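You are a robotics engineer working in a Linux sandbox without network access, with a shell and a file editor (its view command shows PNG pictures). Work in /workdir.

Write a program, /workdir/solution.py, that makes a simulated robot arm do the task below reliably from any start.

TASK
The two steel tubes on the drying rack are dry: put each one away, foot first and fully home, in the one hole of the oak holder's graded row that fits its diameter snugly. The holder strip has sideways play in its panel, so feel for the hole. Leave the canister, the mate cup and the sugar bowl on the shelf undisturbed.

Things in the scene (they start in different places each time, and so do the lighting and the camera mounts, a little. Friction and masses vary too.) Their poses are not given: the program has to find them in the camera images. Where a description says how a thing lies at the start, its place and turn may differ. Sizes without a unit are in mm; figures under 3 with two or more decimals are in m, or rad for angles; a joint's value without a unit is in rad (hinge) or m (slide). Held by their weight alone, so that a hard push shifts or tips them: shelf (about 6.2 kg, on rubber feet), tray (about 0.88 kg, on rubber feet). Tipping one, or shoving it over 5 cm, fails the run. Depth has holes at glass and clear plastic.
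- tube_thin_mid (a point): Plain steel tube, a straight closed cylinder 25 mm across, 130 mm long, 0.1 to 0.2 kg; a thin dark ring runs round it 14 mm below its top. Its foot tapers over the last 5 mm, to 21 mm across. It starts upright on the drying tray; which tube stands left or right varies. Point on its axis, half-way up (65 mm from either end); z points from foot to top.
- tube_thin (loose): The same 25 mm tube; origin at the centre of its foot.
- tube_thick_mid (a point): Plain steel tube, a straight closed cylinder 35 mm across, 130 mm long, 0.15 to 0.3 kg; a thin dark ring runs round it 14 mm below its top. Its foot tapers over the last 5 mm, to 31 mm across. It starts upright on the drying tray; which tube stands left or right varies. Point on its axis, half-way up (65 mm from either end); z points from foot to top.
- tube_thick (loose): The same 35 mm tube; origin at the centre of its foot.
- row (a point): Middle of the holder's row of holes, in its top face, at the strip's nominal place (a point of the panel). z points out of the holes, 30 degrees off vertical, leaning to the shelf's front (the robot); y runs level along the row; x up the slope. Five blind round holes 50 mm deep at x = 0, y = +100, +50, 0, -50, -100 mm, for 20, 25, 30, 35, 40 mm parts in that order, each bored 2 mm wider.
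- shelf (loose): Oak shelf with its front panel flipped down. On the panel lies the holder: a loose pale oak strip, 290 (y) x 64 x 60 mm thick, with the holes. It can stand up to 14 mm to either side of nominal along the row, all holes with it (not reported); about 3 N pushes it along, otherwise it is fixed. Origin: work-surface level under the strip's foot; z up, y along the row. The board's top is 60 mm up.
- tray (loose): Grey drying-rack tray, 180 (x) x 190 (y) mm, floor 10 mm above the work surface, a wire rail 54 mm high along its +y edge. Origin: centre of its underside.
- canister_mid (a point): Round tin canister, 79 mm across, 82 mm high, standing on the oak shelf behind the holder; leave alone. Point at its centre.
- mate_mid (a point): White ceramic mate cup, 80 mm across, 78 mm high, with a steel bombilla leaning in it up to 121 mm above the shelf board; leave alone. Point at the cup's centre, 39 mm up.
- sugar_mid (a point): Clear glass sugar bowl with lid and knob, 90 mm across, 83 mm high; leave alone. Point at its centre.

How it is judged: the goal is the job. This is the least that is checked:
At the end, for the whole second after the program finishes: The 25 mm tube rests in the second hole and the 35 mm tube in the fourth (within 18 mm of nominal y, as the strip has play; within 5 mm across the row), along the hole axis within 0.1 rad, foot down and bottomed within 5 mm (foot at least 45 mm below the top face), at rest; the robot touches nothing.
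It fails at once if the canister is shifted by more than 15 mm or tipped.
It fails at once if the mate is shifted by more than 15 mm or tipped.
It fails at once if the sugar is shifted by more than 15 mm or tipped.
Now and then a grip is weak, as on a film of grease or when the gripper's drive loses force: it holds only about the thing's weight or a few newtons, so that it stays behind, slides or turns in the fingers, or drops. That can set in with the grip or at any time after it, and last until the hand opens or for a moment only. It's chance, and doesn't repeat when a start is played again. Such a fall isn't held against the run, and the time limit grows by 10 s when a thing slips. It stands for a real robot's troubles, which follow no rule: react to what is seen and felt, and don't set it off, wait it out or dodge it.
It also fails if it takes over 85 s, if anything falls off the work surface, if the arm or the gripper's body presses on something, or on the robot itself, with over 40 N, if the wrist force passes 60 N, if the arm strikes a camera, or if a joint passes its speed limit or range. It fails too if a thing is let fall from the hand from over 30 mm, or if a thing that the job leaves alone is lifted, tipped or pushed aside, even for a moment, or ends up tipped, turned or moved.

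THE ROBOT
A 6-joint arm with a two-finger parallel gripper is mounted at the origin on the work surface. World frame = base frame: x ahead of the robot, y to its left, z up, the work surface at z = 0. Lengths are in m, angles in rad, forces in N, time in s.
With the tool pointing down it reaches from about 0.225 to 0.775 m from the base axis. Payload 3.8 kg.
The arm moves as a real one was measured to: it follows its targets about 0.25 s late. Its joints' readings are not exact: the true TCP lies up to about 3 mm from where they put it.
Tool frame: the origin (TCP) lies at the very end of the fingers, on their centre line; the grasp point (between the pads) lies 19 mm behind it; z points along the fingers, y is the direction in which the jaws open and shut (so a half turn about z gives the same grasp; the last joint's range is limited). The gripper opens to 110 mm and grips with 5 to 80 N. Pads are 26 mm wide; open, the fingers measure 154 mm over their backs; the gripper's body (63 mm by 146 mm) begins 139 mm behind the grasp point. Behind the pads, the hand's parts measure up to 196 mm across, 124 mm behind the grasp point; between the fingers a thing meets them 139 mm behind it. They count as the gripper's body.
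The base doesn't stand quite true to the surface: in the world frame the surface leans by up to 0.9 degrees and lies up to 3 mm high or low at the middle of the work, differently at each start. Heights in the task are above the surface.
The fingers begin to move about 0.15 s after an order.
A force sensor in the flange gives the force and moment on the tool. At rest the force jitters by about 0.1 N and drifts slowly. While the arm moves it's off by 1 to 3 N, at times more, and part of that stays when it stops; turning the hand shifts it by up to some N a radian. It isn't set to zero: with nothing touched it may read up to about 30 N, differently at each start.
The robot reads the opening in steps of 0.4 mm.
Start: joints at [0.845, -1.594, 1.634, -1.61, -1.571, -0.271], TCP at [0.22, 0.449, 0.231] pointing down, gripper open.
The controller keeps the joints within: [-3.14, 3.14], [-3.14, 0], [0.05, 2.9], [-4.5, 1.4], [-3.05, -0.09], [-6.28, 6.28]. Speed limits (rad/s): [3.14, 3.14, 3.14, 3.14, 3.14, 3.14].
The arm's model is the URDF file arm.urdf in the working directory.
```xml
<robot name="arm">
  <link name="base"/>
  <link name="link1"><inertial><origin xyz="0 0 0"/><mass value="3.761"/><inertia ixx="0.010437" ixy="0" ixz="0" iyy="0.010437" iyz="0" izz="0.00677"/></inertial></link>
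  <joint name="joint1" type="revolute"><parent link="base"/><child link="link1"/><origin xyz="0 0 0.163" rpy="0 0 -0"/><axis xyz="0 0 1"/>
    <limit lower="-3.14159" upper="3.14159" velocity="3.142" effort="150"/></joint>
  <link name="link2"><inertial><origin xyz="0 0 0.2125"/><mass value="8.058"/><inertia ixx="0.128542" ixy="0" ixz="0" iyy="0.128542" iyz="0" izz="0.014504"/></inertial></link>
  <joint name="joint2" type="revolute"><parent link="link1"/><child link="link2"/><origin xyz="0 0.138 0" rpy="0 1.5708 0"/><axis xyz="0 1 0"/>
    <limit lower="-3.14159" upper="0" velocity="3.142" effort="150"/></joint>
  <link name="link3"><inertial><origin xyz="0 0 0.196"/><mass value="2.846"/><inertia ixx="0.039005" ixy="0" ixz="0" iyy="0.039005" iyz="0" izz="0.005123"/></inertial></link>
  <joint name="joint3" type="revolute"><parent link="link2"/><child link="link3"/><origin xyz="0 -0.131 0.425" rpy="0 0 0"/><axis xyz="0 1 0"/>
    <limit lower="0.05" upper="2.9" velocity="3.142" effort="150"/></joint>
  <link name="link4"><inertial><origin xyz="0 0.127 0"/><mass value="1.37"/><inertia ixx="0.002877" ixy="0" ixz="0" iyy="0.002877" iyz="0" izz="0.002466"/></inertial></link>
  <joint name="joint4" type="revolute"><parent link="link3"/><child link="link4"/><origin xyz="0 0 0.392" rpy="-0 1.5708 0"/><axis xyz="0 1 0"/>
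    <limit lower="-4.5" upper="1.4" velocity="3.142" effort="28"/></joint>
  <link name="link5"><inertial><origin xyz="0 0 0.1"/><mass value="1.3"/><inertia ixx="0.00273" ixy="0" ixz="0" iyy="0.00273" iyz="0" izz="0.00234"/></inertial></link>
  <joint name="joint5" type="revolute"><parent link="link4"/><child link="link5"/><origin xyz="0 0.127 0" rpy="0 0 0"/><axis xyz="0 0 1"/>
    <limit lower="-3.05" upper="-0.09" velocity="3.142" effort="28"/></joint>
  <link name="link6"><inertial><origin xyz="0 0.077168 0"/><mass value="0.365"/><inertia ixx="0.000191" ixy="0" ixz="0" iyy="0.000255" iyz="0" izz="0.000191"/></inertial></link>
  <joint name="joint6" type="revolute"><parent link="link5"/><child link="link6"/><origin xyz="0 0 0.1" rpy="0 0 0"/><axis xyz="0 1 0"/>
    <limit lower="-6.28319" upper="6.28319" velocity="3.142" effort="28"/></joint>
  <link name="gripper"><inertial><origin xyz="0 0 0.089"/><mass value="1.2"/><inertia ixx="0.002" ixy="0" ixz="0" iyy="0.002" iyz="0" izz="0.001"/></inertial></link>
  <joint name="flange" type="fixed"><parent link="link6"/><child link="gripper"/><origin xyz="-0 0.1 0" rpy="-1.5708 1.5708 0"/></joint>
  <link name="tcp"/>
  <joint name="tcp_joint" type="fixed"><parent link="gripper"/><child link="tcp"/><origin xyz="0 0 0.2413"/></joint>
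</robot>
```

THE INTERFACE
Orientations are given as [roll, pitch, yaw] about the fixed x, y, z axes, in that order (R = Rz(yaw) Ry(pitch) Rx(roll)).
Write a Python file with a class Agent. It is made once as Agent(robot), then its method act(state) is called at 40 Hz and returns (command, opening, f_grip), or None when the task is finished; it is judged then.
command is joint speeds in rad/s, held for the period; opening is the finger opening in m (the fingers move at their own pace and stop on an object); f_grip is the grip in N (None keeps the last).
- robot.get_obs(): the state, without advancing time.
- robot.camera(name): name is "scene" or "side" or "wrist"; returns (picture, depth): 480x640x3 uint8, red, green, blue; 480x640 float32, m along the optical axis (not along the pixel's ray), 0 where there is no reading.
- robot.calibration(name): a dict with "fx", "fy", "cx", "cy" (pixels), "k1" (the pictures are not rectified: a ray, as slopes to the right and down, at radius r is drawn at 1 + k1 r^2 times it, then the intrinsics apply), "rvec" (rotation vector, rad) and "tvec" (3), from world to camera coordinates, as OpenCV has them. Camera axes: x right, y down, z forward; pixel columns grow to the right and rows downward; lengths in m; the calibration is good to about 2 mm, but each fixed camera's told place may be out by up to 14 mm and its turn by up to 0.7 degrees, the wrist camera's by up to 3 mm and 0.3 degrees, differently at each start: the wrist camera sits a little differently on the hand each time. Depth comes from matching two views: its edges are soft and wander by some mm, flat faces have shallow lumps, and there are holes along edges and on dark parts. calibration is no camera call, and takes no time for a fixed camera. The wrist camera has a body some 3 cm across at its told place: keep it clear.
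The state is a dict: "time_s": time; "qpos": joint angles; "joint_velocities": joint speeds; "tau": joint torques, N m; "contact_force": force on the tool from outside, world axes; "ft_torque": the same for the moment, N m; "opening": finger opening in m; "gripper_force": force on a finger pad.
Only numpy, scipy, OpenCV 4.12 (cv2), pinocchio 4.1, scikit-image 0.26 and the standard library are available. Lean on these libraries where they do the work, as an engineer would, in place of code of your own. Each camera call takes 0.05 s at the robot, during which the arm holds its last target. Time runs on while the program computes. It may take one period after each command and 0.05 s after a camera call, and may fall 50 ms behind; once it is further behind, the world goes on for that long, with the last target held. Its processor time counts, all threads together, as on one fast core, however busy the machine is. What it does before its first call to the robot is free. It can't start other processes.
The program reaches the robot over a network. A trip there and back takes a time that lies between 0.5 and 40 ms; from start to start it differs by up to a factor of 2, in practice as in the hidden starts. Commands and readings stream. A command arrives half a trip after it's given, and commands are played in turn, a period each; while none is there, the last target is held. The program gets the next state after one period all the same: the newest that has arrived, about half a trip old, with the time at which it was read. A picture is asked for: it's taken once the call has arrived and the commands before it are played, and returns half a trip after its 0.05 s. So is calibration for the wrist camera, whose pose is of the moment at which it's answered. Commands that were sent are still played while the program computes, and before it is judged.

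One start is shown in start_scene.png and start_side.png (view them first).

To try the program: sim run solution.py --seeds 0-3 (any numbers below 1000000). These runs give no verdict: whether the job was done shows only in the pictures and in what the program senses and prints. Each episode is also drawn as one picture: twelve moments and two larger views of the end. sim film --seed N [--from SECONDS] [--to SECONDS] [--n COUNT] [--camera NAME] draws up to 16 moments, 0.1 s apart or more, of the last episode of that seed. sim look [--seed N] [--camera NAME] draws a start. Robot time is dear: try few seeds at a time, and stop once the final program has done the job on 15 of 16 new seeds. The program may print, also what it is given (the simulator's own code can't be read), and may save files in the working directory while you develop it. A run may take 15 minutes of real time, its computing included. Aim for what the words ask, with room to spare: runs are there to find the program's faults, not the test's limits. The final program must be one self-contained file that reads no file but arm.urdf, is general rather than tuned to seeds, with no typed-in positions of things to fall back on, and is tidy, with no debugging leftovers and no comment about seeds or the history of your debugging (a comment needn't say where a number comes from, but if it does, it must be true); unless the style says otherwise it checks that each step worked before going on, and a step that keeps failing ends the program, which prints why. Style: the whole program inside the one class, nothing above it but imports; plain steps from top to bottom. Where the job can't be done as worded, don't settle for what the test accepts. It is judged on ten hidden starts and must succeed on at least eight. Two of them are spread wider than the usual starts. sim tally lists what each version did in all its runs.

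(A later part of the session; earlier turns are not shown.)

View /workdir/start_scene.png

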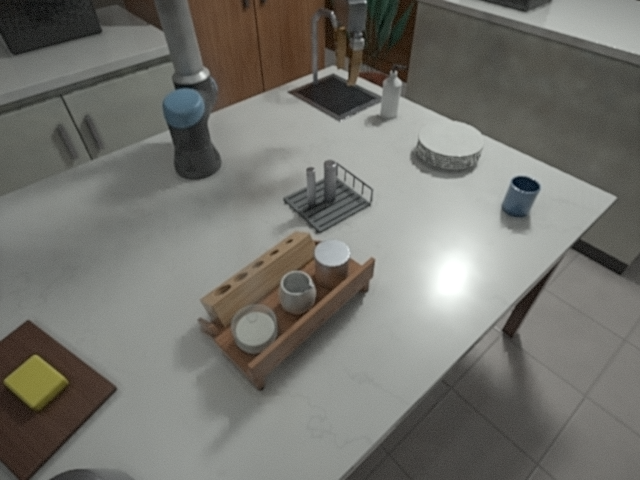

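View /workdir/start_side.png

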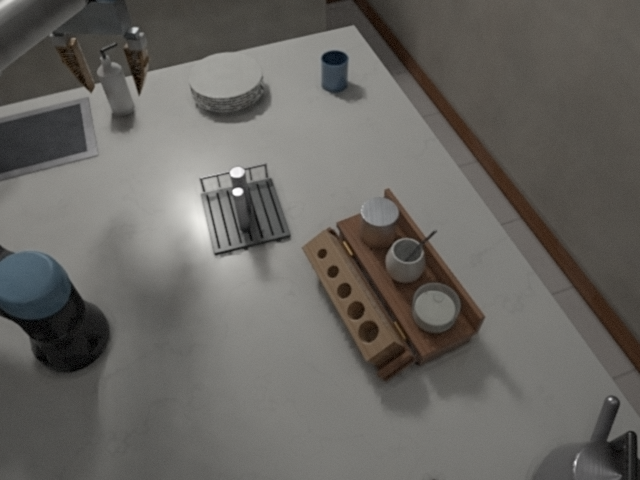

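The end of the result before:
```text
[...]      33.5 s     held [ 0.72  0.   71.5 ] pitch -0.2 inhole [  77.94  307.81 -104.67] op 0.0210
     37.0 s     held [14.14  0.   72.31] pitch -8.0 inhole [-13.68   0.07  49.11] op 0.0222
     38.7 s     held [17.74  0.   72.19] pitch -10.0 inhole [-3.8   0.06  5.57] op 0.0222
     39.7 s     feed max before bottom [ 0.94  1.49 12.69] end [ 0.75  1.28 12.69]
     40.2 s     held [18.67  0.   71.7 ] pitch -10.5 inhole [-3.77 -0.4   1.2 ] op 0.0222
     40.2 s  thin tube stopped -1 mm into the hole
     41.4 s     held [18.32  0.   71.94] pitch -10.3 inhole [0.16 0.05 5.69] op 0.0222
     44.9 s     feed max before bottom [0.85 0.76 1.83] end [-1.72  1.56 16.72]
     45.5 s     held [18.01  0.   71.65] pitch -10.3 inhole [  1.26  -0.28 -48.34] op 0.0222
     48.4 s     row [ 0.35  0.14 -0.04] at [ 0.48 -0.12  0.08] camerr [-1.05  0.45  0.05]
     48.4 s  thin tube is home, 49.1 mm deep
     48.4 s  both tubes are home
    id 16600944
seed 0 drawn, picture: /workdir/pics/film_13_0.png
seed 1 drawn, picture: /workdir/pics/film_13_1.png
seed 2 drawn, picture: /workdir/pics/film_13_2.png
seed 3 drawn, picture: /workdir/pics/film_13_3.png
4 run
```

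View /workdir/pics/film_13_3.png

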